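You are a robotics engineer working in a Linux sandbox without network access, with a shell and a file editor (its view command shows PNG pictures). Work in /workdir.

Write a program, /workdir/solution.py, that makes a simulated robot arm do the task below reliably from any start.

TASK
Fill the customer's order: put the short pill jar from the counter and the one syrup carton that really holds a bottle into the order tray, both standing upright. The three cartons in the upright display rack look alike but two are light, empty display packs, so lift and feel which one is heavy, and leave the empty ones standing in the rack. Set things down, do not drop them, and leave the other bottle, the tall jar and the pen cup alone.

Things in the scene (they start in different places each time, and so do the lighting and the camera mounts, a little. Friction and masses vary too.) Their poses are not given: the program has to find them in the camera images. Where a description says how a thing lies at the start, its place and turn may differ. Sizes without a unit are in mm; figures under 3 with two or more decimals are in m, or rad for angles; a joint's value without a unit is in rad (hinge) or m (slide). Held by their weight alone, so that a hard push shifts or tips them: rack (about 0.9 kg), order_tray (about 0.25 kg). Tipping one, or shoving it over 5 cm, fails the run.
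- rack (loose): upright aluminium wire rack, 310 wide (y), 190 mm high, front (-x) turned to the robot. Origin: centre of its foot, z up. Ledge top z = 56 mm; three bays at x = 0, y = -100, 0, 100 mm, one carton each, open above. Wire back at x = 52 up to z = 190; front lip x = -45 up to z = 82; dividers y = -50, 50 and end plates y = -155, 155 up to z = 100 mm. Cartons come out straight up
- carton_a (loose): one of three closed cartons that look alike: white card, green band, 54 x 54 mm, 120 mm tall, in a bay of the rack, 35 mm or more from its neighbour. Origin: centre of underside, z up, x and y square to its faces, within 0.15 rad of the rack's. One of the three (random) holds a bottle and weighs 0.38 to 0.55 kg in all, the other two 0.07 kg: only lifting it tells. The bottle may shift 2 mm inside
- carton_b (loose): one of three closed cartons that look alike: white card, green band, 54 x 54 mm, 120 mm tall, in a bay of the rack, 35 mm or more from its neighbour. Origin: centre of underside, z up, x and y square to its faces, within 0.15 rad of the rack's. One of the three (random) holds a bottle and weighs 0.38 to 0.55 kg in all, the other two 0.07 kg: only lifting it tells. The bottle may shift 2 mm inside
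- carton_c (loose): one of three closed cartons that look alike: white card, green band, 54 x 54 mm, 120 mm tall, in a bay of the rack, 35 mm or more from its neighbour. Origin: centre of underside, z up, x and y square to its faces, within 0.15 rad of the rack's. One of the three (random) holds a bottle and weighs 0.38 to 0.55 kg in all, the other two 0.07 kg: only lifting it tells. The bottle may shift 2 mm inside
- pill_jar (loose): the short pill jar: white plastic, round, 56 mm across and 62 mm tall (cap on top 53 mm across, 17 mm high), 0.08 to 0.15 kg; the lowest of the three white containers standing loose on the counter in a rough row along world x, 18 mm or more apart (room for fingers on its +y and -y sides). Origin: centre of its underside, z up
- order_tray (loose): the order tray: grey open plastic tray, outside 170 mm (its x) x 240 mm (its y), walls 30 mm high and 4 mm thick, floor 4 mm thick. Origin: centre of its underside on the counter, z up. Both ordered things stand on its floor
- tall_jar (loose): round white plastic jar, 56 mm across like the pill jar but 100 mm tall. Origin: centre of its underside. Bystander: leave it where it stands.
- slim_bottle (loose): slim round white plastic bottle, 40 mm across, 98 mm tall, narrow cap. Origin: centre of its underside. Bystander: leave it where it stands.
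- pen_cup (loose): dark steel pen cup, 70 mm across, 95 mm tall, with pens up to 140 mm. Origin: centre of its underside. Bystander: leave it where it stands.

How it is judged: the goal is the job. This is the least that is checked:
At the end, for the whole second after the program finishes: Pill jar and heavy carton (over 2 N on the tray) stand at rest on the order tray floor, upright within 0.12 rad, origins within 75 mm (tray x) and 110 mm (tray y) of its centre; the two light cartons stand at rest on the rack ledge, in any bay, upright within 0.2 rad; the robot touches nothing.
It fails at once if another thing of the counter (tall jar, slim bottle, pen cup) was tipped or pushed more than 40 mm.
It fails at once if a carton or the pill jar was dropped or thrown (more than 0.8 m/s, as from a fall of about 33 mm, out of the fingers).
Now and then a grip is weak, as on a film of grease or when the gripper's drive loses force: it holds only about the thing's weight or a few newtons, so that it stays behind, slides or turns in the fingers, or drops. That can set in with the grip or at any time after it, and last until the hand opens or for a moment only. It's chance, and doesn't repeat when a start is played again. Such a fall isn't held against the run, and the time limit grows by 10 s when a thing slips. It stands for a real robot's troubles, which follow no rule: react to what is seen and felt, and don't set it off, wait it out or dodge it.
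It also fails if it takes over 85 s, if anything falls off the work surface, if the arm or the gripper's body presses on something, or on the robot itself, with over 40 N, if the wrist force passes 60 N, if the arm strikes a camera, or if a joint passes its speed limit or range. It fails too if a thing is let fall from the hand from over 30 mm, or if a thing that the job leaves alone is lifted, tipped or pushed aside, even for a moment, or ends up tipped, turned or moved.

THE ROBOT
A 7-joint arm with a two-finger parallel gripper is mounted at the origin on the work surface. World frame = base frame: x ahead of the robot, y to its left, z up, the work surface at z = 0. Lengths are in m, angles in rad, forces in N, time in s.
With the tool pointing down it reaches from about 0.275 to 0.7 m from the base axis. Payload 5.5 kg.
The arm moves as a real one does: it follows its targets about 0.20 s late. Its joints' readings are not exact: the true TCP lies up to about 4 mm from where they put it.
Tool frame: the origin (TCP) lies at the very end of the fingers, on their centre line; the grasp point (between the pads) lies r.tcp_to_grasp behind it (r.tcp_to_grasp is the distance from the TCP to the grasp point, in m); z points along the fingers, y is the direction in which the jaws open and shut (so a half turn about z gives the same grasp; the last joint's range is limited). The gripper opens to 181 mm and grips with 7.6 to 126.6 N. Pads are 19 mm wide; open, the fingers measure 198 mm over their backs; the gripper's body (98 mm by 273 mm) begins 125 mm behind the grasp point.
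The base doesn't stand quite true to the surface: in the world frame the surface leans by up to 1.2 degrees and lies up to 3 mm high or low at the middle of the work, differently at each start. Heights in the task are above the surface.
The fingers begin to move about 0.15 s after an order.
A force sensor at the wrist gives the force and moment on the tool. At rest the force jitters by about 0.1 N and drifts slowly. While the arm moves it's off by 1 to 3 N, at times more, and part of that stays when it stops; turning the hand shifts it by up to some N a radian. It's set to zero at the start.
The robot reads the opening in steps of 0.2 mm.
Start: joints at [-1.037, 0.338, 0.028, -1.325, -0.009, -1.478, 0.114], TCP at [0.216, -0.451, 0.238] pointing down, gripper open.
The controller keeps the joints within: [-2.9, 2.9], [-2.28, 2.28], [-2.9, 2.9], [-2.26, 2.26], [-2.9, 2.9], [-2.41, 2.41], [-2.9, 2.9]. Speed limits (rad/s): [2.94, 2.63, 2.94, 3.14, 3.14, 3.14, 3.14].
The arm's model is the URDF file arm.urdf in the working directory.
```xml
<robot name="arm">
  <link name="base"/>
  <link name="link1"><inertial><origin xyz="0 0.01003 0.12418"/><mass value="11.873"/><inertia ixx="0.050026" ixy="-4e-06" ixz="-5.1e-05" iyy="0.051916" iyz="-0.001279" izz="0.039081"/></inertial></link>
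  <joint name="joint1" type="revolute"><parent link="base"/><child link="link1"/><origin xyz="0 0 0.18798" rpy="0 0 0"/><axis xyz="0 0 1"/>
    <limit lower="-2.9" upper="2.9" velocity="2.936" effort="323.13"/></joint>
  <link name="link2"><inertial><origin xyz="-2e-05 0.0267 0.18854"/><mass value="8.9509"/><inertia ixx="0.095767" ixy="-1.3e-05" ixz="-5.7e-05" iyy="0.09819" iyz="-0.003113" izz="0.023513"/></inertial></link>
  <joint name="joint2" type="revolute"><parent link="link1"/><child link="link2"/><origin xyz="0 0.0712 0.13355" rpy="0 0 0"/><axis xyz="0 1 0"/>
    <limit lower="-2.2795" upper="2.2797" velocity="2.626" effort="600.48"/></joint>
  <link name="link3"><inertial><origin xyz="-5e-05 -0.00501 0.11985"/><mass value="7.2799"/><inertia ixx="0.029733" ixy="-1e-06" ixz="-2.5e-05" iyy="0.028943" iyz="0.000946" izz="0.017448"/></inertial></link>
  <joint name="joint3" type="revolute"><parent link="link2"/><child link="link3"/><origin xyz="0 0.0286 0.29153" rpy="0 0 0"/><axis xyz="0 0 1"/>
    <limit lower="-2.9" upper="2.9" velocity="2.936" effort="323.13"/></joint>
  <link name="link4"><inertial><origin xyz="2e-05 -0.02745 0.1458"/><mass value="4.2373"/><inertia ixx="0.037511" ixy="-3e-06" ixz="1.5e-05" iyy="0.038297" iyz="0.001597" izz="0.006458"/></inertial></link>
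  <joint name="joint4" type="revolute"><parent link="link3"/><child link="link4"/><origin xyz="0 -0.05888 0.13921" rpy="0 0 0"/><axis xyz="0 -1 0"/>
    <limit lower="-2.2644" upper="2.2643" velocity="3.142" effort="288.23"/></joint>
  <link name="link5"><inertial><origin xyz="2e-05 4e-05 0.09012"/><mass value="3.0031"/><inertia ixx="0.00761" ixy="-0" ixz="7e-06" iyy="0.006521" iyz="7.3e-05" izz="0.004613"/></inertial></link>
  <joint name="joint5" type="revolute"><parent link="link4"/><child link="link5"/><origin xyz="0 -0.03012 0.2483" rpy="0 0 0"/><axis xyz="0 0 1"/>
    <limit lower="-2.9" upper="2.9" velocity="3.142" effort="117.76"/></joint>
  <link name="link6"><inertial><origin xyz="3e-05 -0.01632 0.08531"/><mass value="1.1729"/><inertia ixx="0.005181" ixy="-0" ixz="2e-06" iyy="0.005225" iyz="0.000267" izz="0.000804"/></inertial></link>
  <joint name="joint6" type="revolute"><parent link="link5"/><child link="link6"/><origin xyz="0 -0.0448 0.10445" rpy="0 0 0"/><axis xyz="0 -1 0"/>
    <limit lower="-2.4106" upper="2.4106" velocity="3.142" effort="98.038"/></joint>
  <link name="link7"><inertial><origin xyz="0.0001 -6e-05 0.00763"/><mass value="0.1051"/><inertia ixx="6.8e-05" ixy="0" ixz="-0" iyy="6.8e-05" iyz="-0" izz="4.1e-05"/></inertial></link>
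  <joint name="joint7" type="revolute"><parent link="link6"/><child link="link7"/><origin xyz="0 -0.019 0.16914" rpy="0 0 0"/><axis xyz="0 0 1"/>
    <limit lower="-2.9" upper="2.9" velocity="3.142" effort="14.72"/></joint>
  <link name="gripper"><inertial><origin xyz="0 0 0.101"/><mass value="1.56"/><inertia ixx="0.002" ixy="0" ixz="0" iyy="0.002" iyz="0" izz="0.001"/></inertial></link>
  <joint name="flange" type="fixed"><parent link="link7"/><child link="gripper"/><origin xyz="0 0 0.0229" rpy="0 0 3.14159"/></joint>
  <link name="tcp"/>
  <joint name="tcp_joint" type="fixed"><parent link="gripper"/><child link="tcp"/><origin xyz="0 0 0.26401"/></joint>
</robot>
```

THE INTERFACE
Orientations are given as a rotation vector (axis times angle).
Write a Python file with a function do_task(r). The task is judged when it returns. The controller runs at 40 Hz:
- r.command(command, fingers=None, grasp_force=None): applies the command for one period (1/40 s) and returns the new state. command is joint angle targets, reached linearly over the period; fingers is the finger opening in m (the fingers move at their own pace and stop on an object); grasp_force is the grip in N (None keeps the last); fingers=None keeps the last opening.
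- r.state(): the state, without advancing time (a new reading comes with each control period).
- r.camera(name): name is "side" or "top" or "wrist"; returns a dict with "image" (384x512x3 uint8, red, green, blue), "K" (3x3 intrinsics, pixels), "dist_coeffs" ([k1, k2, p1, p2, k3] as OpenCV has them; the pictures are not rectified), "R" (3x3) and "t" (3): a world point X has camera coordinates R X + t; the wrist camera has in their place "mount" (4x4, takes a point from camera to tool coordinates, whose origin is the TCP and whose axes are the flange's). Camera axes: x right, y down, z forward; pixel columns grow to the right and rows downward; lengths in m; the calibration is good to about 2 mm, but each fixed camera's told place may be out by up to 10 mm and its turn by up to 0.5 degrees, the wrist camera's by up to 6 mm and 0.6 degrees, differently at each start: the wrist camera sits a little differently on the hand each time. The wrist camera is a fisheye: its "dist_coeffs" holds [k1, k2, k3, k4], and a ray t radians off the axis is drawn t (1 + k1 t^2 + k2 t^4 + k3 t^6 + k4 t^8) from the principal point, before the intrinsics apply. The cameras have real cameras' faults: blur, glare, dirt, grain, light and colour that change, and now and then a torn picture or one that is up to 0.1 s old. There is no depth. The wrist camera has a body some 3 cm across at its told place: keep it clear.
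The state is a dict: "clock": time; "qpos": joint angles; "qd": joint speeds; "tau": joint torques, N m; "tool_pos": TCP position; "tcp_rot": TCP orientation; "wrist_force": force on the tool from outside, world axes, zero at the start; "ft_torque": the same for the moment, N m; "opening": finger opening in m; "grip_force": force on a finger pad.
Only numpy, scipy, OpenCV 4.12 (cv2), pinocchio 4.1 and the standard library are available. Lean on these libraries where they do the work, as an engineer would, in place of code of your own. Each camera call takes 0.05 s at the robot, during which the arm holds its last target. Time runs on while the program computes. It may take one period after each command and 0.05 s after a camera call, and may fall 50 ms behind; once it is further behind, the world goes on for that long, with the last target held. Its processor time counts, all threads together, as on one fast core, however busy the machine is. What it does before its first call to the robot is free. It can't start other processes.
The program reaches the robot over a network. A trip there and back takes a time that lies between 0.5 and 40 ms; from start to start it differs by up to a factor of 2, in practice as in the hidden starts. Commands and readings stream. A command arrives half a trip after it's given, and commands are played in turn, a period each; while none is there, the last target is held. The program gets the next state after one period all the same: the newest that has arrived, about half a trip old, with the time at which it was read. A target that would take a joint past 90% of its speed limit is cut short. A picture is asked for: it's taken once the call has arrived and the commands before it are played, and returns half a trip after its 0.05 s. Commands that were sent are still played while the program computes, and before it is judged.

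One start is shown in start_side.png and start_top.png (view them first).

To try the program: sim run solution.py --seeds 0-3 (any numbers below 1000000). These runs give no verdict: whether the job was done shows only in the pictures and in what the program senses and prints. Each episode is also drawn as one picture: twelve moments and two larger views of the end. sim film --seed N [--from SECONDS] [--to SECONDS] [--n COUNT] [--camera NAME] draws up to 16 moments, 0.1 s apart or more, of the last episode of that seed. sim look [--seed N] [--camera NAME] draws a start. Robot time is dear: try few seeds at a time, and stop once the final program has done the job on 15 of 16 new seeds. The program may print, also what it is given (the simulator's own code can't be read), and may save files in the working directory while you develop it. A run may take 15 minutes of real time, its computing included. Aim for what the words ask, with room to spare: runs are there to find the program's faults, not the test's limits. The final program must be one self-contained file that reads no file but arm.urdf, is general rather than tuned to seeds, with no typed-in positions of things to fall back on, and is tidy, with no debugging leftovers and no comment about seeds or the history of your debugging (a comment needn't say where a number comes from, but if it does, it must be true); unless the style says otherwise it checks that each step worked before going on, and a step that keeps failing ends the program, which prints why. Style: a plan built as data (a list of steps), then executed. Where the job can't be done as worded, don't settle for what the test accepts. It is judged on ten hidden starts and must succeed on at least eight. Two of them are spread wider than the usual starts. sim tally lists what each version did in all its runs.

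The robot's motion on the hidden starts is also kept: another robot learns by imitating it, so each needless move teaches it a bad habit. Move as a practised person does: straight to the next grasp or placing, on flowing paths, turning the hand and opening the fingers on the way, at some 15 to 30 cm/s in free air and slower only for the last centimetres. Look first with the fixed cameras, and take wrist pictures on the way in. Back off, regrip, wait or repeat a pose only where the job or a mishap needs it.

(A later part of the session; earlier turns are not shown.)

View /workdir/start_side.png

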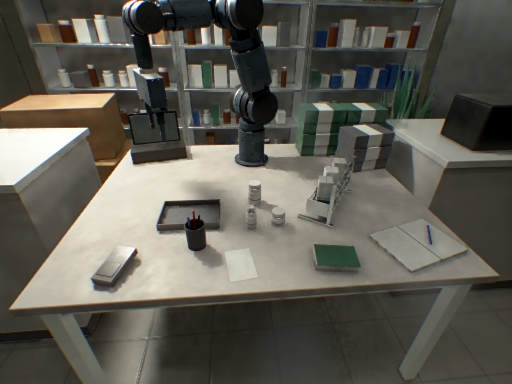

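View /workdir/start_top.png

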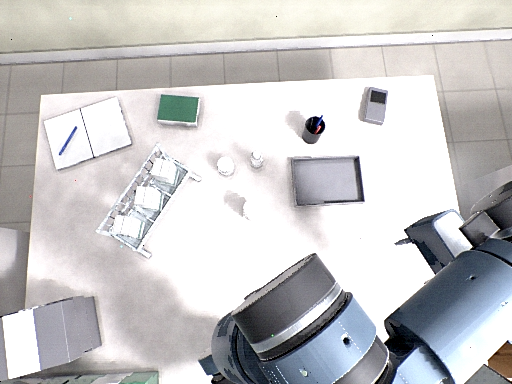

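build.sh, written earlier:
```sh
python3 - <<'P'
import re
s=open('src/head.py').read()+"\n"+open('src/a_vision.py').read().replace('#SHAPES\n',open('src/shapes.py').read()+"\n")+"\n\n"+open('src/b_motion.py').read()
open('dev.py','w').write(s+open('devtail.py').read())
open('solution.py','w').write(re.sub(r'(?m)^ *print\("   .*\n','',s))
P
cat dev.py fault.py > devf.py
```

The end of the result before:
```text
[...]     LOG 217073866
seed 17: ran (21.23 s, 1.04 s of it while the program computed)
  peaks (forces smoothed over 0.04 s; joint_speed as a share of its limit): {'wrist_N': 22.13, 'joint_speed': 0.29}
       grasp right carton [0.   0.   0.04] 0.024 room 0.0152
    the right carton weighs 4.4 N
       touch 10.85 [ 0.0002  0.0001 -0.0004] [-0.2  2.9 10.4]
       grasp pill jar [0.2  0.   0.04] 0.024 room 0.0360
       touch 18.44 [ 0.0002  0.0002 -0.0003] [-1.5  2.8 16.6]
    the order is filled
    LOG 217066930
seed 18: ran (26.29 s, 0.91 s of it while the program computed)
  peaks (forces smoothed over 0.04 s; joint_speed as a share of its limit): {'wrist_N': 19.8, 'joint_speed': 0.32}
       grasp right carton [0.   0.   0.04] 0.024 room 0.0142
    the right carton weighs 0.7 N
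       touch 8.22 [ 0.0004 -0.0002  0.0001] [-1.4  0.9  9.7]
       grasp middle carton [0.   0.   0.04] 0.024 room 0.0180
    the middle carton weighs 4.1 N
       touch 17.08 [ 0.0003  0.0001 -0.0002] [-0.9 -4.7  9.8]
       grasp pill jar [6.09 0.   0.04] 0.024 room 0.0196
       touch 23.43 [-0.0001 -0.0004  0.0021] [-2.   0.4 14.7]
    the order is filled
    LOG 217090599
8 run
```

```bash
cd /workdir; python3 - <<'E'
from ed import Ed
with Ed('src/shapes.py') as e:
    e.rep("CARTON = Shape([(-27, 27, -27, 27, 0, 120)], drawn=[(-27, 27, -27, 27, 0, 120), (-27, 27, -27, 27, 20, 40)], tone=1)","""CARTON = Shape([(-27, 27, -27, 27, 0, 120)], tone=1,
               drawn=[(-27, 27, -27, 27, 0, 20), (-27, 27, -27, 27, 40, 120)])             # white, around the band""")
with Ed('src/b_motion.py') as e:
    e.rep("costs, 0.018, [item])","costs, grip.room, [item])")
    e.between('Grip = coll','\n\nclass Job','''Grip = collections.namedtuple("Grip", "width squeeze depths room")      # depths of the fingertips below the top
GRIPS = {**dict.fromkeys(CARTONS, Grip(0.054, 25.0, (0.058, 0.045), 0.012)),
         PILL_JAR: Grip(0.056, 18.0, (0.044, 0.035, 0.026), 0.018)}
''')
E
sh build.sh; python3 tr.py | cut -c1-150;  python3 ends.py 217042729 217029250 217029658 217029151 217074748 217073866 217066930 217090599; python3 clr.py 217042729 217029250 217029658 217029151 217074748 217073866 217066930 217090599; grep -h inspect run_11-18.txt; grep -h doubt run_11-18.txt | tr -s ' ' | head -20
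```

View /workdir/pics/z.png

```text
216708165 0.3329500957790567 [[-0.28, 0.94, 0.2], [0.53, -0.35, 0.03]] 1.9929057589999997 [np.float64(0.10079725951673513), np.float64(-0.052929074930
216708165 0.18166795435672706 [[0.0, 0.0, 1.0], [0.62, -0.39, 0.0]] 1.8366214730000006 [np.float64(-0.08850204354376817), np.float64(-0.01720224674184
216719027 0.49558716451287077 [[-0.0, -1.0, 0.02], [0.37, -0.02, 0.03]] 1.2787346920000005 [np.float64(0.3171818514742716), np.float64(-0.001426086688
216719027 0.5486759283152232 [[-0.18, -0.98, 0.02], [0.49, -0.32, 0.03]] 1.8812260859999999 [np.float64(0.17893076703303132), np.float64(-0.0129317698
216754742 0.3168348017492688 [[-0.09, -1.0, -0.01], [0.41, -0.24, 0.03]] 1.426346979999999 [np.float64(2.50162528240563), np.float64(2.248911425528884
216595397 0.5268253195589379 [[0.28, -0.96, -0.02], [0.37, -0.18, 0.03]] 1.7530837049999999 [np.float64(0.3060711657046621), np.float64(0.002695627232
216561754 0.45267916099069805 [[0.0, 0.0, 1.0], [0.49, 0.03, 0.0]] 1.0369731889999994 [np.float64(2.1272217881326565), np.float64(2.632979418518877)]
216425193 0.6459768765964398 [[-0.37, -0.93, -0.01], [0.56, -0.28, 0.03]] 1.6927720730000004 [np.float64(0.2645662956745606), np.float64(0.00513053154
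216425193 0.49752496770254917 [[0.97, -0.26, -0.01], [0.45, -0.32, 0.03]] 1.867147697 [np.float64(0.30421596533701767), np.float64(0.01554011584550469
216357863 0.2910310046360668 [[0.0, -0.0, 1.0], [0.67, 0.12, 0.06]] 1.0960686230000007 [np.float64(0.044001434616272456), np.float64(0.028328325642545
217042729 {'hand-right carton': (1, 0), 'held-rack': (1, 0), 'hand-middle carton': (1, 0), 'hand-tall jar': (-1.6, 25.5), 'held-tall jar': (-16.3, 25.5), 'hand-pill jar': (1, 0)}
217029250 {'hand-right carton': (1, 0), 'held-rack': (1, 0), 'hand-pill jar': (1, 0)}
217029658 {'hand-right carton': (1, 0), 'held-rack': (0.0, 6.7), 'hand-pill jar': (1, 0)}
217029151 {'hand-right carton': (1, 0), 'held-rack': (1, 0), 'hand-pill jar': (1, 0)}
217074748 {'hand-right carton': (1, 0), 'held-rack': (0.3, 11.1), 'hand-middle carton': (1, 0), 'hand-pill jar': (1, 0)}
217073866 {'hand-right carton': (1, 0), 'held-rack': (0.0, 11.2), 'hand-middle carton': (1, 0), 'hand-pill jar': (1, 0)}
217066930 {'hand-right carton': (1, 0), 'held-rack': (0.0, 6.2), 'hand-pill jar': (1, 0)}
217090599 {'hand-right carton': (1, 0), 'held-rack': (1, 0), 'hand-middle carton': (1, 0), 'hand-pill jar': (1, 0)}
       inspect [0.33 0.53 0.51 0.51]
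       inspect [0.55 0.53 0.51 0.41]
       inspect [0.61 0.47 0.57 0.57]
       inspect [0.65 0.51 0.55 0.62]
       inspect [0.65 0.54 0.5  0.41]
       inspect [0.57 0.59 0.55 0.47]
       inspect [0.62 0.5  0.46 0.49]
       inspect [0.6  0.43 0.62 0.45]
 doubt 0.0017 [-0.0002 -0.0015 -0. 0.0066 0.0017 -0.0005]
 doubt 0.0012 [ 0.0002 0.0002 0.0001 0.0043 -0.0001 -0.0008]
 doubt 0.0014 [-0.0001 0.0009 -0.0002 0.002 -0.0004 -0.0008]
 doubt 0.0011 [-0.0003 0.0034 -0.0002 0. -0.0001 -0. ]
 doubt 0.0018 [ 0.0003 -0.0006 -0.0002 0.0033 0.0008 0.0002]
 doubt 0.0019 [ 0.0015 0.0007 -0.0008 0. -0.0001 -0.0003]
 doubt 0.0018 [ 0.0001 -0.0003 0.0003 -0.0055 -0.0001 0. ]
 doubt 0.0021 [-0.0003 -0.0008 -0.0008 0. 0.0001 0. ]
 doubt 0.0018 [ 0.0003 -0.0007 -0.0004 0.0016 0.0004 0.0004]
 doubt 0.0016 [ 0.0005 -0.0019 -0.0012 -0. 0.0001 0.0001]
 doubt 0.0017 [ 0.0004 -0.0012 0. 0.0015 0.001 0.0006]
 doubt 0.0014 [-0.0005 -0.0003 -0.0001 0.0029 -0.0002 -0.0003]
 doubt 0.0020 [ 0.0006 -0.0005 -0.0003 -0. -0.0001 -0.0003]
 doubt 0.0018 [ 0.0004 0.0003 -0. -0.0049 -0.0021 0.0006]
 doubt 0.0014 [ 0.0008 -0.0005 -0.0006 0.0014 0.0033 0.0008]
 doubt 0.0018 [-0.0006 0.0021 -0.0003 -0. 0.0005 -0.0002]
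 doubt 0.0017 [ 0.0002 -0.0013 0.0001 -0.0019 -0.0015 -0.0005]
 doubt 0.0018 [-0.0003 -0.0004 -0.0006 0. 0. 0.0002]
 doubt 0.0018 [ 0.0013 -0.0016 0.0002 0.0051 -0.0009 -0.001 ]
 doubt 0.0014 [-0.003 -0.0032 0.0011 -0.0046 -0.0019 -0.0006]
```

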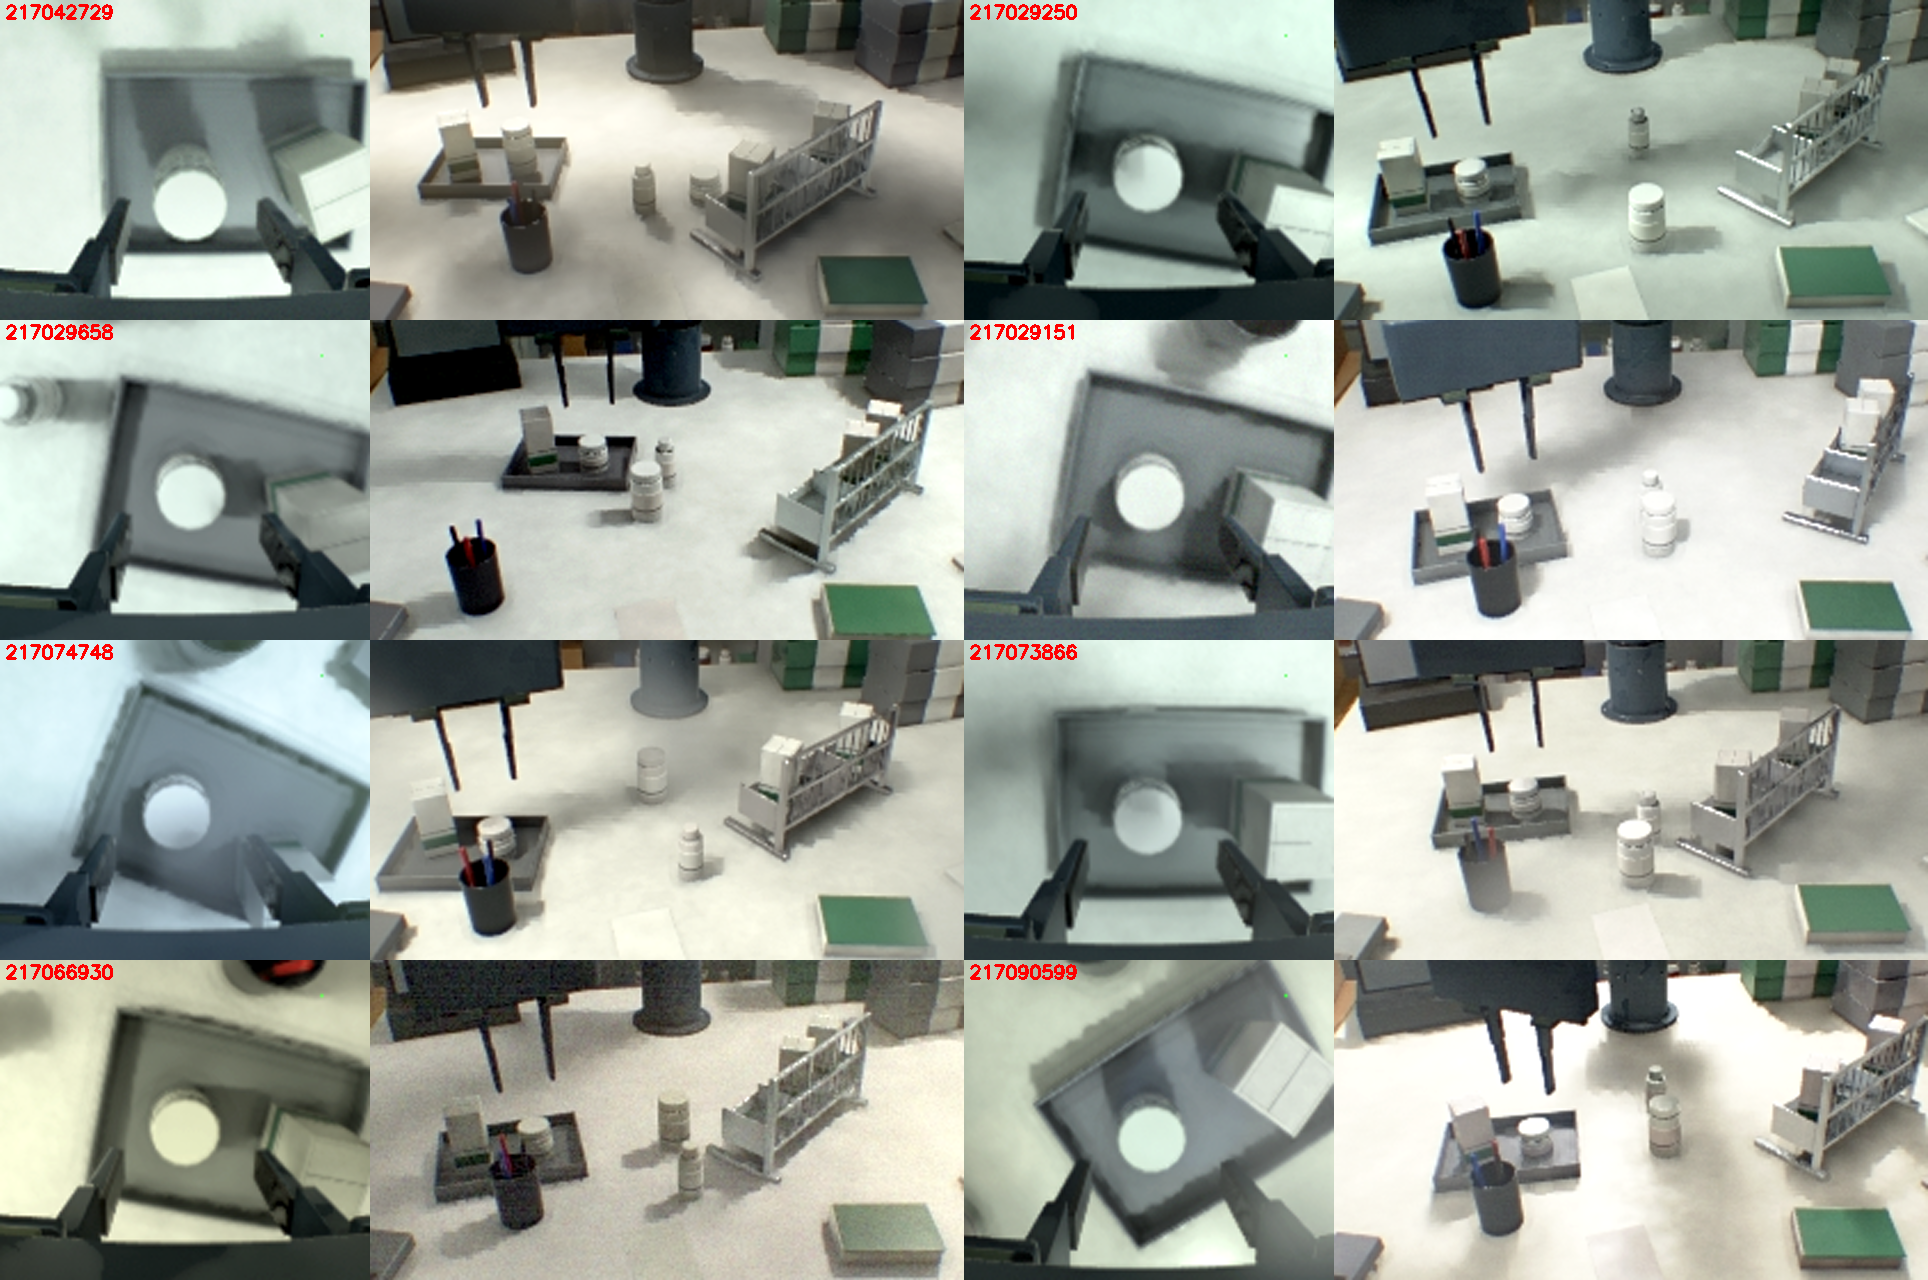

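```bash
cd /workdir && cat src/head.py src/shapes.py src/a_vision.py
```

```bash
cd /workdir && cat src/b_motion.py
```

```bash
cd /workdir && head -c 7000 run_11-18.txt; cat lg.py; cat build.sh; cat tv.py
```

```text
"""Fill the order: stand the pill jar and the one full syrup carton in the order tray.

Seeing: edge models of all things are fitted to the side, top and wrist pictures, and one Gaussian belief
holds their poses together with the errors of the cameras, the counter and the arm.
Moving: straight legs, as high as the things below ask, with their corners rounded by a filter.
Doing: build_plan() lists the steps and execute() runs them, starting an item over after a mishap.
Lengths are in m, except in the Shape models, which are given in mm.
"""
import collections
import copy
import functools
import itertools

import cv2
import numpy as np
import pinocchio as pin
from scipy import ndimage

cv2.setNumThreads(1)
MODEL = pin.buildModelFromUrdf("arm.urdf")

CARTONS = ("right carton", "middle carton", "left carton")
PILL_JAR = "pill jar"
BAYS = dict(zip(CARTONS, (-0.1, 0.0, 0.1)))
LEDGE, TRAY_FLOOR = 0.056, 0.004
REACH = (0.275, 0.7)
HEAVY = 2.0                    # N; an empty carton weighs 0.7, the full one 3.7 or more
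EMPTY = 0.0505                 # an opening below this means that nothing is between the fingers
ON_CAP = 0.0545                # and one below this, that they hold the pill jar by its cap

DT = 0.025
FAST, BRISK, GENTLE, CREEP = 0.28, 0.15, 0.06, 0.018      # m/s
TURN_RATE, JOINT_RATE = 1.2, 1.8       # rad/s
TRIES = 4                      # mishaps that one item may have

EDGE_ERROR, MODEL_ERROR = 1.0, 0.4     # pixels, of one edge point and of a whole outline
PICTURE_AGE = 0.045            # s by which a picture usually precedes the state read after it
SEEN, FOUND = 0.24, 0.27       # fit quality from which a thing counts as seen where it should be, or found anew

UP = np.array([0.0, 0.0, 1.0])
FLIP = np.diag([1.0, -1.0, -1.0, 1.0])


class Mishap(Exception):
    """A step did not have the effect it should."""

RACK_BOXES = mirrored((-75, 75, 146, 164, 0, 10), (46, 58, 149, 161, 10, 190),             # feet, posts
                      (-45, 46, 153, 157, 44, 100), (-43, 48, 48, 52, 56, 100))            # end plates, dividers
RACK_BOXES += [(48, 56, -149, 149, 182, 190), (48, 56, -149, 149, 116, 124),               # rails
               (-47, -43, -153, 153, 50, 82), (-43, 56, -153, 153, 50, 56)]                # lip, ledge
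RACK = Shape(RACK_BOXES, step=10)
FULL_RACK = Shape(RACK_BOXES + [(-30, 30, y - 30, y + 30, 56, 176) for y in (-100, 0, 100)], drawn=RACK_BOXES, step=10)
CARTON = Shape([(-27, 27, -27, 27, 0, 120)], tone=1,
               drawn=[(-27, 27, -27, 27, 0, 20), (-27, 27, -27, 27, 40, 120)])             # white, around the band
LID = np.array([(point, tangent) for t in np.linspace(-0.024, 0.024, 13) for point, tangent in (
    ((0.027, t, 0.12), (0, 1, 0)), ((0, t, 0.12), (0, 1, 0)),                               # front edge, seam
    ((0.01 + t / 2, 0.027, 0.12), (1, 0, 0)), ((0.01 + t / 2, -0.027, 0.12), (1, 0, 0)))])   # sides
TRAY = Shape(mirrored((-85, 85, 116, 120, 0, 30))
             + [(-85, -81, -120, 120, 0, 30), (81, 85, -120, 120, 0, 30), (-85, 85, -120, 120, 0, 4)],
             drawn=[(-85, 85, -120, 120, 0, 30)], step=8, tone=-1)
CUP = Shape(cylinders=[(35, 0, 95)], tone=-1)
CUP_WITH_PENS = Shape(cylinders=[(55, 0, 140)])
JARS = {PILL_JAR: Shape(cylinders=[(28, 0, 42), (26.5, 45, 62)], rings=[(28, 16)], step=5, tone=1),
        "tall jar": Shape(cylinders=[(28, 0, 80), (26.5, 83, 100)], rings=[(28, 27), (28, 62)], step=5, tone=1),
        "slim bottle": Shape(cylinders=[(20, 0, 74), (13, 82, 98)], rings=[(20, 26), (20, 56)], step=5, tone=1)}
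FOOTPRINTS = {"tray": (0.085, 0.12), "rack": (0.05, 0.16), "cup": (0.025, 0.025)}


def lying(shape, rise=0.0):
    """The pose of a carton or jar on its side, along x and centred over the origin, one end raised by `rise`."""
    return twist((0, 0, 0.028 + rise / 2, 0, np.pi / 2 - np.arcsin(rise / shape.top), 0)) @ pose(z=-shape.top / 2)


def finger_shape(opening):
    """The hand as the wrist camera sees it. The edges of the fingers' ends calibrate that camera."""
    y = 500 * opening
    return Shape(mirrored((-8.5, 8.5, y, y + 8, -80, -1), (-16, 16, y, y + 12, -136, -80))
                 + [(-29, 29, -150, 150, -230, -133)],
                 drawn=mirrored((-8.5, 8.5, y, y + 8, -60, -1)), step=4, tone=-1)


def hand_points(opening):
    """Points on the finger blades, their shanks, the gripper's body and the wrist, in the tool frame."""
    y = opening / 2
    return np.r_[grid((-0.0095, 0, 0.0095), (-y - 0.0085, -y, y, y + 0.0085), (0, -0.04)),
                 grid((-0.018, 0, 0.018), (-y - 0.013, y + 0.013), (-0.078,)),
                 grid(np.linspace(-0.049, 0.049, 5), np.linspace(-0.137, 0.137, 11), (-0.134,)),
                 grid((-0.049, 0.049), np.linspace(-0.137, 0.137, 7), (-0.23,)),
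                 grid((-0.1, 0.1), (-0.05, 0, 0.05), (-0.25, -0.46))]
# ---------------------------------------------------------------- geometry

def pose(x=0.0, y=0.0, z=0.0, yaw=0.0):
    c, s = np.cos(yaw), np.sin(yaw)
    return np.array([[c, -s, 0, x], [s, c, 0, y], [0, 0, 1, z], [0, 0, 0, 1.0]])


def twist(v):
    """The transform of a shift v[:3] and a rotation vector v[3:]."""
    T = np.eye(4)
    T[:3, :3], T[:3, 3] = pin.exp3(np.array(v[3:], float)), v[:3]
    return T


def moved(T, points):
    return points @ T[:3, :3].T + T[:3, 3]


def yaw_of(T):
    return np.arctan2(T[1, 0], T[0, 0])


def grid(*axes):
    return np.stack(np.meshgrid(*axes, indexing="ij"), -1).reshape(-1, len(axes))


def wrapped(angle):
    return (angle + np.pi) % (2 * np.pi) - np.pi


def upright(T):
    """Whether a pose's z axis points up."""
    return T[2, 2] > 0.9


def gaps(prisms, points):
    """Horizontal distance from points (..., 3) to each prism (first axis), and their height over its top."""
    x, y, yaw, half_x, half_y, radius, top = prisms.T.reshape(7, -1, *[1] * (points.ndim - 1)).astype(np.float32)
    points = points.astype(np.float32)
    dx, dy = points[..., 0] - x, points[..., 1] - y
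    u = np.maximum(np.abs(dx * np.cos(yaw) + dy * np.sin(yaw)) - half_x, 0)
    v = np.maximum(np.abs(dy * np.cos(yaw) - dx * np.sin(yaw)) - half_y, 0)
    return np.sqrt(u * u + v * v) - radius, points[..., 2] - top


def placed(poses, points):
    """The points moved by each of several poses."""
    poses = np.asarray(poses)
    return points @ poses[:, :3, :3].transpose(0, 2, 1) + poses[:, None, :3, 3]


class Shape:
    """A solid of boxes (x0, x1, y0, y1, z0, z1) and upright cylinders (radius, z0, z1), given in mm.

    `drawn` are the boxes whose edges are looked for, where those differ from the solid's, and `rings`
    (radius, z) are label borders. `tone` is 1 for a white thing, whose top is its brightest face, and -1
    for a thing darker than what lies behind it."""

    def __init__(self, boxes=(), cylinders=(), drawn=None, rings=(), step=6.0, tone=0):
        self.tone, self.top = tone, max(part[-1] for part in (*boxes, *cylinders)) / 1000
        self.boxes = np.array(boxes, float).reshape(-1, 3, 2) / 1000
        self.cylinders = np.array(cylinders, float).reshape(-1, 3) / 1000
        self.step = step / 1000
        rows = [np.zeros((0, 4, 3))]
        for box in self.boxes if drawn is None else np.reshape(drawn, (-1, 3, 2)) / 1000:
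            for a, b, c in ((0, 1, 2), (1, 2, 0), (2, 0, 1)):
                n = int((box[a, 1] - box[a, 0]) / self.step)
                for i, j in itertools.product((0, 1), repeat=2):
                    row = np.zeros((n, 4, 3))      # point, tangent, normals of the two faces
                    row[:, 0, a] = np.linspace(*box[a], 2 * n + 1)[1::2]
                    row[:, 0, b], row[:, 0, c] = box[b, i], box[c, j]
                    row[:, 1, a], row[:, 2, b], row[:, 3, c] = 1, 2 * i - 1, 2 * j - 1
                    rows.append(row)
        circles = [(radius, z, up) for radius, z0, z1 in self.cylinders for z, up in ((z0, -1), (z1, 1))]
        for radius, z, up in circles + [(radius / 1000, z / 1000, -1) for radius, z in rings]:
            angle = np.linspace(0, 2 * np.pi, int(2 * np.pi * radius / self.step), endpoint=False)
            out = np.c_[np.cos(angle), np.sin(angle), 0 * angle]
            rows.append(np.stack([radius * out + z * UP, np.cross(UP, out), out, 0 * out + up * UP], 1))
        self.creases = np.concatenate(rows)

    def edges(self, eye, up=UP):
        """The edges seen from `eye`, in the shape's frame: points, tangents, and how surely the picture
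        is brighter (1) or darker (-1) on the side that View.normals points to."""
        found = [self.creases]
        span = np.hypot(*eye[:2])
        for radius, z0, z1 in self.cylinders if span > 0.3 * eye[2] else ():
            n = int((z1 - z0) / self.step)
            for side in (-1, 1):
                a = np.arctan2(eye[1], eye[0]) + side * np.arccos(min(1, radius / span))
                out, line = np.array([np.cos(a), np.sin(a), 0]), np.zeros((n, 4, 3))
                line[:, 0] = radius * out + np.linspace(z0, z1, 2 * n + 1)[1::2, None] * UP
                line[:, 1:] = UP, out + (eye * (1, 1, 0)) / span, out - (eye * (1, 1, 0)) / span
                found.append(line)
        found = np.concatenate(found)
        facing = np.einsum("nij,nj->ni", found[:, 2:], eye - found[:, 0]) > 0
        keep = np.flatnonzero(facing.any(1))
        keep = keep[~self.hides(found[keep, 0], eye)]
        points, tangents, first, second = found[keep].transpose(1, 0, 2)
        across, outline = np.cross(points - eye, tangents), ~facing[keep].all(1)
        if self.tone < 0:
            polarity = outline * np.sign((across * (first + second)).sum(1))
        else:
            up = np.sign(up) * (np.abs(up) == np.abs(up).max())
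            on_top = points @ up > (self.creases[:, 0] @ up).max() - 1e-6
            inward = -(first + second) * (up == 0)
            polarity = self.tone * on_top * np.where(outline, 0.6, 1) * np.sign((across * inward).sum(1))
        return points, tangents, polarity

    def hides(self, points, eye, skin=3e-4):
        """Whether the solid stands between each point and the eye."""
        ray = eye - points + 1e-9
        blocked = np.zeros(len(points), bool)
        if len(self.boxes):
            enter, leave = 0.0, 1.0
            for k in range(3):
                a = (self.boxes[:, k, :1] + skin - points[:, k]) / ray[:, k]
                b = (self.boxes[:, k, 1:] - skin - points[:, k]) / ray[:, k]
                enter, leave = np.maximum(enter, np.minimum(a, b)), np.minimum(leave, np.maximum(a, b))
            blocked = (enter < leave).any(0)
        for radius, z0, z1 in self.cylinders:
            a, b = (z0 + skin - points[:, 2]) / ray[:, 2], (z1 - skin - points[:, 2]) / ray[:, 2]
            enter, leave = np.maximum(np.minimum(a, b), 0), np.minimum(np.maximum(a, b), 1)
            t = np.clip(-(points[:, :2] * ray[:, :2]).sum(1) / (ray[:, :2] ** 2).sum(1), enter, leave)
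            blocked |= (enter < leave) & (np.hypot(*(points[:, :2] + t[:, None] * ray[:, :2]).T) < radius - skin)
        return blocked


def mirrored(*boxes):
    return [b for x0, x1, y0, y1, z0, z1 in boxes for b in ((x0, x1, y0, y1, z0, z1), (x0, x1, -y1, -y0, z0, z1))]


#SHAPES

# ---------------------------------------------------------------- vision

class View:
    """One picture, reduced to a field of edge directions.

    The field holds the gradient at twice its angle, scaled by the local contrast, so that faint and
    strong edges of either sign count alike and clutter averages out."""

    def __init__(self, frame, shots):
        self.frame, self.fisheye = frame, "mount" in shots[0]
        self.K, self.k = np.asarray(shots[0]["K"]), np.asarray(shots[0]["dist_coeffs"])
        greys = [s["image"].astype(np.float32) @ np.full(3, 1 / 3, np.float32) for s in shots]
        self.image, grey = shots[0]["image"], greys[0] if len(greys) == 1 else np.median(greys, 0)
        smooth = cv2.GaussianBlur(np.sqrt(grey + 4), (0, 0), 0.6)
        gx, gy = cv2.Scharr(smooth, -1, 1, 0, scale=1 / 32), cv2.Scharr(smooth, -1, 0, 1, scale=1 / 32)
        power = gx * gx + gy * gy
        noise = max(12 * float(np.percentile(power[::4, ::4][grey[::4, ::4] < 245], 40)), 0.004)
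        scale = 1 / (cv2.dilate(power, np.ones((3, 3))) + noise)
        signed = np.sqrt(power) * scale
        self.fields = {0: cv2.merge([(gx * gx - gy * gy) * scale, 2 * gx * gy * scale, gx * signed, gy * signed])}
        self.busy = cv2.GaussianBlur(power * scale, (0, 0), 4)

    def without(self, areas, lines=()):
        """A copy of the view, blank inside the convex hull of each pixel set in `areas` and along those in `lines`."""
        keep = np.ones_like(self.busy)
        for pixels, filled in [(p, True) for p in areas if len(p)] + [(p, False) for p in lines]:
            pixels = np.c_[pixels.real, pixels.imag].round().astype(np.int32)
            if filled:
                cv2.fillConvexPoly(keep, cv2.convexHull(pixels), 0)
            for pixel in () if filled else pixels.tolist():
                cv2.circle(keep, pixel, 2, 0, -1)
        keep = cv2.erode(keep, np.ones((3, 3)))
        rest = copy.copy(self)
        rest.fields, rest.busy = {0: self.fields[0] * keep[..., None]}, self.busy * keep
        return rest

    def colours(self, points):
        """Red, green and blue at points in camera coordinates."""
        pixel = self.project(points)
        return np.array([ndimage.map_coordinates(self.image[..., c], [pixel.imag, pixel.real], float, 1, "nearest")
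                         for c in range(3)])

    def field(self, blur):
        if blur not in self.fields:
            self.fields[blur] = cv2.GaussianBlur(self.fields[0], (0, 0), blur)
        return self.fields[blur]

    def project(self, points):
        """Pixels (as complex numbers) of points in camera coordinates."""
        x, y, z = points[..., 0], points[..., 1], points[..., 2]
        k = self.k.tolist()
        if self.fisheye:
            rho = np.hypot(x, y) + 1e-9
            t = np.arctan2(rho, z)
            s = t * t
            gain = t * (1 + s * (k[0] + s * (k[1] + s * (k[2] + s * k[3])))) / rho
            x, y = x * gain, y * gain
        else:
            x, y = x / z, y / z
            s = x * x + y * y
            gain = 1 + s * (k[0] + s * (k[1] + s * k[4])) + 2 * (k[2] * y + k[3] * x)
            x, y = x * gain + k[3] * s, y * gain + k[2] * s
        (fx, _, cx), (_, fy, cy) = self.K[:2].tolist()
        return fx * x + cx + 1j * (fy * y + cy)

    def normals(self, points, tangents):
        """Pixels of edge points, the edges' unit normals there, and pixels per metre along the edges."""
        pixel = self.project(points)
        along = self.project(points + 1e-3 * tangents) - pixel
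        length = np.abs(along) + 1e-9
        return pixel, 1j * along / length, 1e3 * length

    def response(self, pixel, normal, polarity, blur=0, mode=cv2.INTER_LINEAR):
        """How well the picture shows an edge with this normal at each pixel of a 2-D array, -1 to 1."""
< truncated lines 297-469 >
... self.views = []
        for name in ("top", "side"):
            T = np.eye(4)
            T[:3, :3], T[:3, 3] = shots[name][0]["R"], shots[name][0]["t"]
            self.put(name, None, np.linalg.inv(T), [0.005] * 6)
            self.views.append(View(name, shots[name]))

    def adopt(self, name, parent, shape, place, sigma, turn=0.0):
        """Start a thing at a place that a search gave."""
        self.put(name, parent, pose(*place[:2], 0, place[2]), (sigma, sigma, 0, 0, 0, turn), shape)

    def fit(self, views, name):
        return max(self.fuse(view, name) for view in views)

    def find(self, views, shape, step, turns=(0.0,), share=0.3, keep=1, beyond=0.1, sector=1.0):
        """Search the hand's reach, within `sector` of straight ahead, for a shape turned by one of `turns` from the
        direction away from the robot. Only the `share` of that area that is richest in edges is tried."""
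        xy = grid(np.arange(0.1, 1, step), np.arange(-1, 1, step))
        radius, bearing = np.hypot(*xy.T), np.arctan2(xy[:, 1], xy[:, 0])
        xy = xy[(radius > REACH[0]) & (radius < REACH[1] + beyond) & (np.abs(bearing) < sector)]
        spots = np.c_[xy, np.full(len(xy), shape.top / 2)]
        for name in FOOTPRINTS.keys() & self.shape.keys():
            outside = np.abs(moved(self.where("counter", name), spots)[:, :2]) - FOOTPRINTS[name]
            spots = spots[np.linalg.norm(np.maximum(outside, 0), axis=1) > 0.015]
        busy = 0.0
        for view in views:
            pixel = view.project(moved(self.where("counter", view.frame), spots))
            busy += ndimage.map_coordinates(view.busy, [pixel.imag, pixel.real], order=0)
        xy = spots[busy >= np.quantile(busy, 1 - share), :2]
        places = np.c_[np.repeat(xy, len(turns), 0), (np.arctan2(xy[:, 1], xy[:, 0])[:, None] + turns).ravel()]
        return self.search(views, "counter", shape, places, (step, step, np.ptp(turns[:2])), keep)

    def survey(self):
        """Find everything in the fixed cameras' pictures. Returns each thing's fit quality.
        The rack and the cup come first: they bring the cameras into line, so that the tray's shadow cannot."""
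        views, quality = self.views, {}
        place = self.find(views, FULL_RACK, 0.012, np.arange(-12, 13) * 0.09, share=0.2, keep=4)[0]
        self.adopt("rack", "counter", FULL_RACK, place, 0.012, 0.03)
        quality["rack"] = self.fit(views, "rack")
        self.shape["rack"] = RACK
        self.put("ledge", "rack", pose(z=LEDGE), np.zeros(6))
        for name in CARTONS:
            self.find_in_bay(views, name)
        for name in CARTONS:
            self.fit(views, name)
        self.adopt("cup", "counter", CUP, self.find(views, CUP, 0.014, share=1, keep=3, beyond=0.25)[0], 0.008)
        quality["cup"] = self.fit(views, "cup")
        place = self.find(views, TRAY, 0.022, np.arange(16) * np.pi / 16, share=1, keep=3, sector=1.25)[0]
        self.adopt("tray", "counter", TRAY, place, 0.004, 0.02)
        quality["tray"] = self.fit(views, "tray")
        self.find_jars()
        return quality

    def find_in_bay(self, views, name):
        """Place a carton in its bay, at any turn, unless it is already believed to be there."""
        shifts = np.arange(-2, 3) * 0.006
        places = grid(shifts, BAYS[name] + shifts, np.arange(-5, 5) * np.pi / 20)
        x, y, yaw = self.search(views, "ledge", CARTON, places, (0.006, 0.006, np.pi / 20), 1)[0]
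        if self.parent.get(name) == "ledge":
            T = self.local[name]
            if np.hypot(*T[:2, 3] - (x, y)) < 0.006 and abs(wrapped(4 * (yaw - yaw_of(T)))) < 0.6:
                return
            print("   re-found", name, T[:2, 3], yaw_of(T), x, y, yaw)
            yaw = yaw_of(T) + wrapped(4 * (yaw - yaw_of(T))) / 4
        else:
            yaw = wrapped(4 * yaw) / 4
        self.adopt(name, "ledge", CARTON, (x, y, yaw), 0.003, 0.06)

    def blanked(self, views, areas, lines=()):
        """The views without the areas that some things cover, and without the edges of others."""
        return [view.without(*([view.project(self.visible_edges(view, name)[0]) for name in names]
                               for names in (areas, lines))) for view in views]

    def find_jars(self, nearby=False):
        """Place the three white containers and tell them apart, from all pictures kept; `nearby` searches only
        around their present places. Returns the worst of their fit qualities."""
        step = (0.008, 0.008, 0)
        if nearby:
            shifts = grid(np.arange(-3, 4), np.arange(-2, 3), [0]) * step
            places = np.concatenate([self.local[name][:3, 3] + shifts for name in JARS])
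            options = [self.search(self.views, "counter", shape, places, step, 4) for shape in JARS.values()]
        else:
            rest = self.blanked(self.views, ("rack", "cup"))
            options = [self.find(rest, shape, step[0], share=0.35, keep=7) for shape in JARS.values()]
        for name in JARS:
            self.shape.pop(name, None)
        for (name, shape), place in zip(JARS.items(), self.best_row(self.views, options)):
            self.adopt(name, "counter", shape, place, 0.004)
        return min(self.fit(self.views, name) for name in JARS)

    def best_row(self, views, options):
        """The places, one per white container, that together explain the most edges, as they hide each other."""
        shapes = list(JARS.values())
        keys = [(k, i) for k in range(3) for i in range(len(options[k]))]
        spots = {(k, i): options[k][i] * (1, 1, 0) for k, i in keys}
        evidence, shown = collections.defaultdict(list), collections.defaultdict(list)
        for view in views:
            T = self.where("counter", view.frame)
            eye = np.linalg.inv(T)[:3, 3]
            edges = [shapes[k].edges(eye - spots[k, i]) for k, i in keys]
            owner = np.repeat(np.arange(len(keys)), [len(e[0]) for e in edges])
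            points, tangents, polarity = (np.concatenate(part) for part in zip(*edges))
            points = points + np.array(list(spots.values()))[owner]
            pixel, normal, scale = view.normals(moved(T, points), tangents @ T[:3, :3].T)
            value = view.response(pixel[None], normal[None], polarity, 0.5)[0] - 0.05
            value *= np.minimum(scale * shapes[0].step, 3)
            for name, shape in self.shape.items():
                if "hand" not in self.chain(name):
                    S = self.where("counter", name)
                    value *= ~shape.hides(moved(S, points), moved(S, eye))
            for n, (k, i) in enumerate(keys):
                evidence[k, i].append(value * (owner == n))
                shown[k, i].append(~shapes[k].hides(points - spots[k, i], eye - spots[k, i]) | (owner == n))
        evidence, shown = ({key: np.concatenate(parts) for key, parts in d.items()} for d in (evidence, shown))

        def total(choice):
            a, b, c = enumerate(choice)
            for one, other in ((a, b), (a, c), (b, c)):
                dx, dy, _ = spots[one] - spots[other]
                gap = np.hypot(dx, dy) - shapes[one[0]].cylinders[0, 0] - shapes[other[0]].cylinders[0, 0]
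                if not 0.005 < gap < 0.4 or abs(dy) > 0.25:
                    return -np.inf
            return (evidence[a] + evidence[b] + evidence[c])[shown[a] & shown[b] & shown[c]].sum()

        best = max(itertools.product(*[range(len(o)) for o in options]), key=total)
        return [o[i] for o, i in zip(options, best)]

    def wrist_view(self, shot, state, spin, names):
        """Take in a wrist picture, given the state read after it and the hand's speed along its own axes.
        The picture's age is the one at which the named things fit best."""
        hand = twist(np.r_[state["tool_pos"], state["tcp_rot"]])
        travelled = np.linalg.norm(hand[:3, 3] - self.local["hand"][:3, 3])
        self.loosen("arm", np.array([0.002, 0.002, 0.0015, 0, 0, 0]) * np.sqrt(travelled))
        self.put("hand", "arm", hand @ twist(-PICTURE_AGE * spin), [0.0005] * 3 + [0.002] * 3)
        self.put("fingers", "hand", np.eye(4), np.zeros(6), finger_shape(state["opening"]))
        view, spread = View("wrist", [shot]), 0.03
        edges = [self.visible_edges(view, name) for name in names if "hand" not in self.chain(name)]
        if sum(len(e[0]) for e in edges) > 50 and np.linalg.norm(spin[:3]) > 0.15:
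            points, tangents, polarity = (np.concatenate(part) for part in zip(*edges))
            extra, M = np.arange(-0.04, 0.13, 0.008), self.local["wrist"]
            clouds = placed([np.linalg.solve(M, twist(t * spin) @ M) for t in extra], points)
            pixel, normal, _ = view.normals(clouds, tangents)
            age = extra[np.argmax(view.response(pixel, normal, polarity, 1.0).mean(1) - 2 * extra ** 2)]
            self.local["hand"], spread = self.local["hand"] @ twist(-age * spin), 0.015
        self.cov[self.slot["hand"], self.slot["hand"]] += np.outer(spin, spin) * spread ** 2
        return view

    def keep(self, view):
        """Keep the present wrist picture for later searches."""
        view.frame = f"picture {len(self.views)}"
        self.put(view.frame, "counter", self.where("wrist", "counter"), [0.002] * 6)
        self.views.append(view)

    def carton_slide(self, view, name, farthest):
        """How far, up to `farthest`, the lid of the held carton has sunk between the fingers; 0 unless it is plain."""
        T = self.where(name, "wrist")
        slides = np.arange(-0.004, max(farthest, 0.002), 0.002)
        down = -self.where("wrist")[2, :3]
        pixel, normal, _ = view.normals(moved(T, LID[:, 0]) + slides[:, None, None] * down, LID[:, 1] @ T[:3, :3].T)
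        value = view.response(pixel, normal, np.zeros(len(LID)), 0.8).mean(1)
        print("   slip?", slides[value.argmax()].round(3), "%.2f vs %.2f" % (value.max(), value[slides < 0.005].max()))
        best = value.argmax()
        plain = slides[best] > 0.009 and value[best] > max(value[slides < 0.005].max() + 0.07, SEEN)
        return slides[best] if plain else 0.0

    def relocate(self, views, name, near):
        """Find an item again, standing or lying, around the place `near`. Returns the fit's quality."""
        shape, finds = self.shape[name], []
        if shape is CARTON and np.linalg.norm(moved(self.where("ledge", "counter"), BAYS[name] * np.eye(3)[1])[:2]
                                              - near[:2]) < 0.1:
            self.find_in_bay(views, name)
            finds.append(("ledge", self.local[name], views))
        del self.shape[name]
        rest = self.blanked(views, self.shape.keys() - {"tray", "fingers"}, ["tray"])
        xy = near[:2] + grid(*[np.arange(-0.22, 0.22, 0.01)] * 2)
        solid = self.prisms()
        xy = xy[gaps(solid[solid[:, 6] > 0.04], np.c_[xy, 0 * xy[:, 0]])[0].min(0) > 0.015]
        by_wall = gaps(solid[np.abs(solid[:, 6] - 0.03) < 0.005], np.c_[xy, 0 * xy[:, 0]])[0].min(0) < shape.top / 2
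        for how, spots, turns in ((np.eye(4), xy, 8 if shape is CARTON else 1), (lying(shape), xy, 32),
                                  (lying(shape, 0.026), xy[by_wall], 32)):
            places = np.c_[np.repeat(spots, turns, 0), np.tile(np.arange(turns) * np.pi / 16, len(spots))]
            if len(places):
                found = self.search(rest, "counter", shape, places, (0.01, 0.01, np.pi / 16 * (turns > 1)), 4, how)
                finds += [("counter", pose(x, y, TRAY_FLOOR / 2, yaw) @ how, rest) for x, y, yaw in found]

        def start(parent, T):
            turn = (0, 0, 0.06 * (shape is CARTON)) if upright(T) else (0.06, 0.06, 0.12 * (shape is CARTON))
            self.put(name, parent, T, np.r_[0.004, 0.004, 0.002 if upright(T) else 0.004, turn], shape)

        def quality(find):
            start(*find[:2])
            return np.mean([self.fuse(view, name, least=np.inf) for view in find[2]]) * self.whiteness(views, name)

        qualities = [quality(find) for find in finds]
        print("   finds", [(f[1][:2, 3].round(2).tolist(), round(float(f[1][2, 2]), 1), round(float(q), 2)) for q, f in sorted(zip(qualities, finds), key=lambda x: -x[0])[:5]])
        start(*finds[np.argmax(qualities)][:2])
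        self.fit(views, name)
        if not upright(self.local[name]) and self.band(views, name, 0.75) > self.band(views, name, 0.25):
            start("counter", self.local[name] @ twist((0, 0, shape.top, np.pi, 0, 0)))
        return max(qualities)

    def whiteness(self, views, name):
        """How bright an item's top is compared with the counter around it, up to 1."""
        T = self.where(name, "counter")
        centre = moved(T, UP * self.shape[name].top / 2)
        top = centre * (1, 1, 2) + grid((-0.012, 0, 0.012), (-0.012, 0, 0.012), [0])
        around = centre * (1, 1, 0) + grid(*[np.linspace(-0.15, 0.15, 7)] * 2, [0])
        ratios = [np.median(view.colours(moved(self.where("counter", view.frame), top)).mean(0))
                  / (1 + np.percentile(view.colours(moved(self.where("counter", view.frame), around)).mean(0), 75))
                  for view in views]
        return min(np.mean(ratios) / 0.85, 1)

    def band(self, views, name, share):
        """How clearly a lying item shows, at a share of its height, the band that marks its lower part: green on a
        carton, dark on the jar."""
        shape = self.shape[name]
        up = self.where(name, "counter")[2, :3] * (1, 1, 0)
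        lengths = share * shape.top + np.linspace(-0.008, 0.008, 9)
        points = 0.027 * up + grid(lengths, (-0.008, 0, 0.008)) @ [UP, np.cross(UP, up)]
        total = 0.0
        for view in views:
            red, green, blue = view.colours(moved(self.where(name, view.frame), points)).reshape(3, -1, 3).mean(2)
            total += ((green - red) / (green + red + 20)).mean() if shape is CARTON else green.max() / (green.min() + 5)
        return total

    def prisms(self, without=()):
        """Everything on the counter as upright prisms: rows of x, y, yaw, half sizes, rounding, top."""
        rows = []
        for name, shape in self.shape.items():
            if name in without or "hand" in self.chain(name):
                continue
            T, shape = self.where(name, "counter"), CUP_WITH_PENS if shape is CUP else shape
            if upright(T):
                rows += [(*moved(T, box.mean(1))[:2], yaw_of(T), *np.ptp(box, axis=1)[:2] / 2, 0, T[2, 3] + box[2, 1])
                         for box in shape.boxes]
                rows += [(*T[:2, 3], 0, 0, 0, radius, T[2, 3] + top) for radius, _, top in shape.cylinders]
            else:
                x, y, z = moved(T, UP * shape.top / 2)
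                rows.append((x, y, np.arctan2(T[1, 2], T[0, 2]), shape.top / 2, 0.028, 0, z + 0.028))
        return np.array(rows)

    def in_tray(self, name):
        T = self.where(name, "tray")
        return "hand" not in self.chain(name) and upright(T) and (np.abs(T[:3, 3]) < (0.06, 0.095, 0.02)).all()
```

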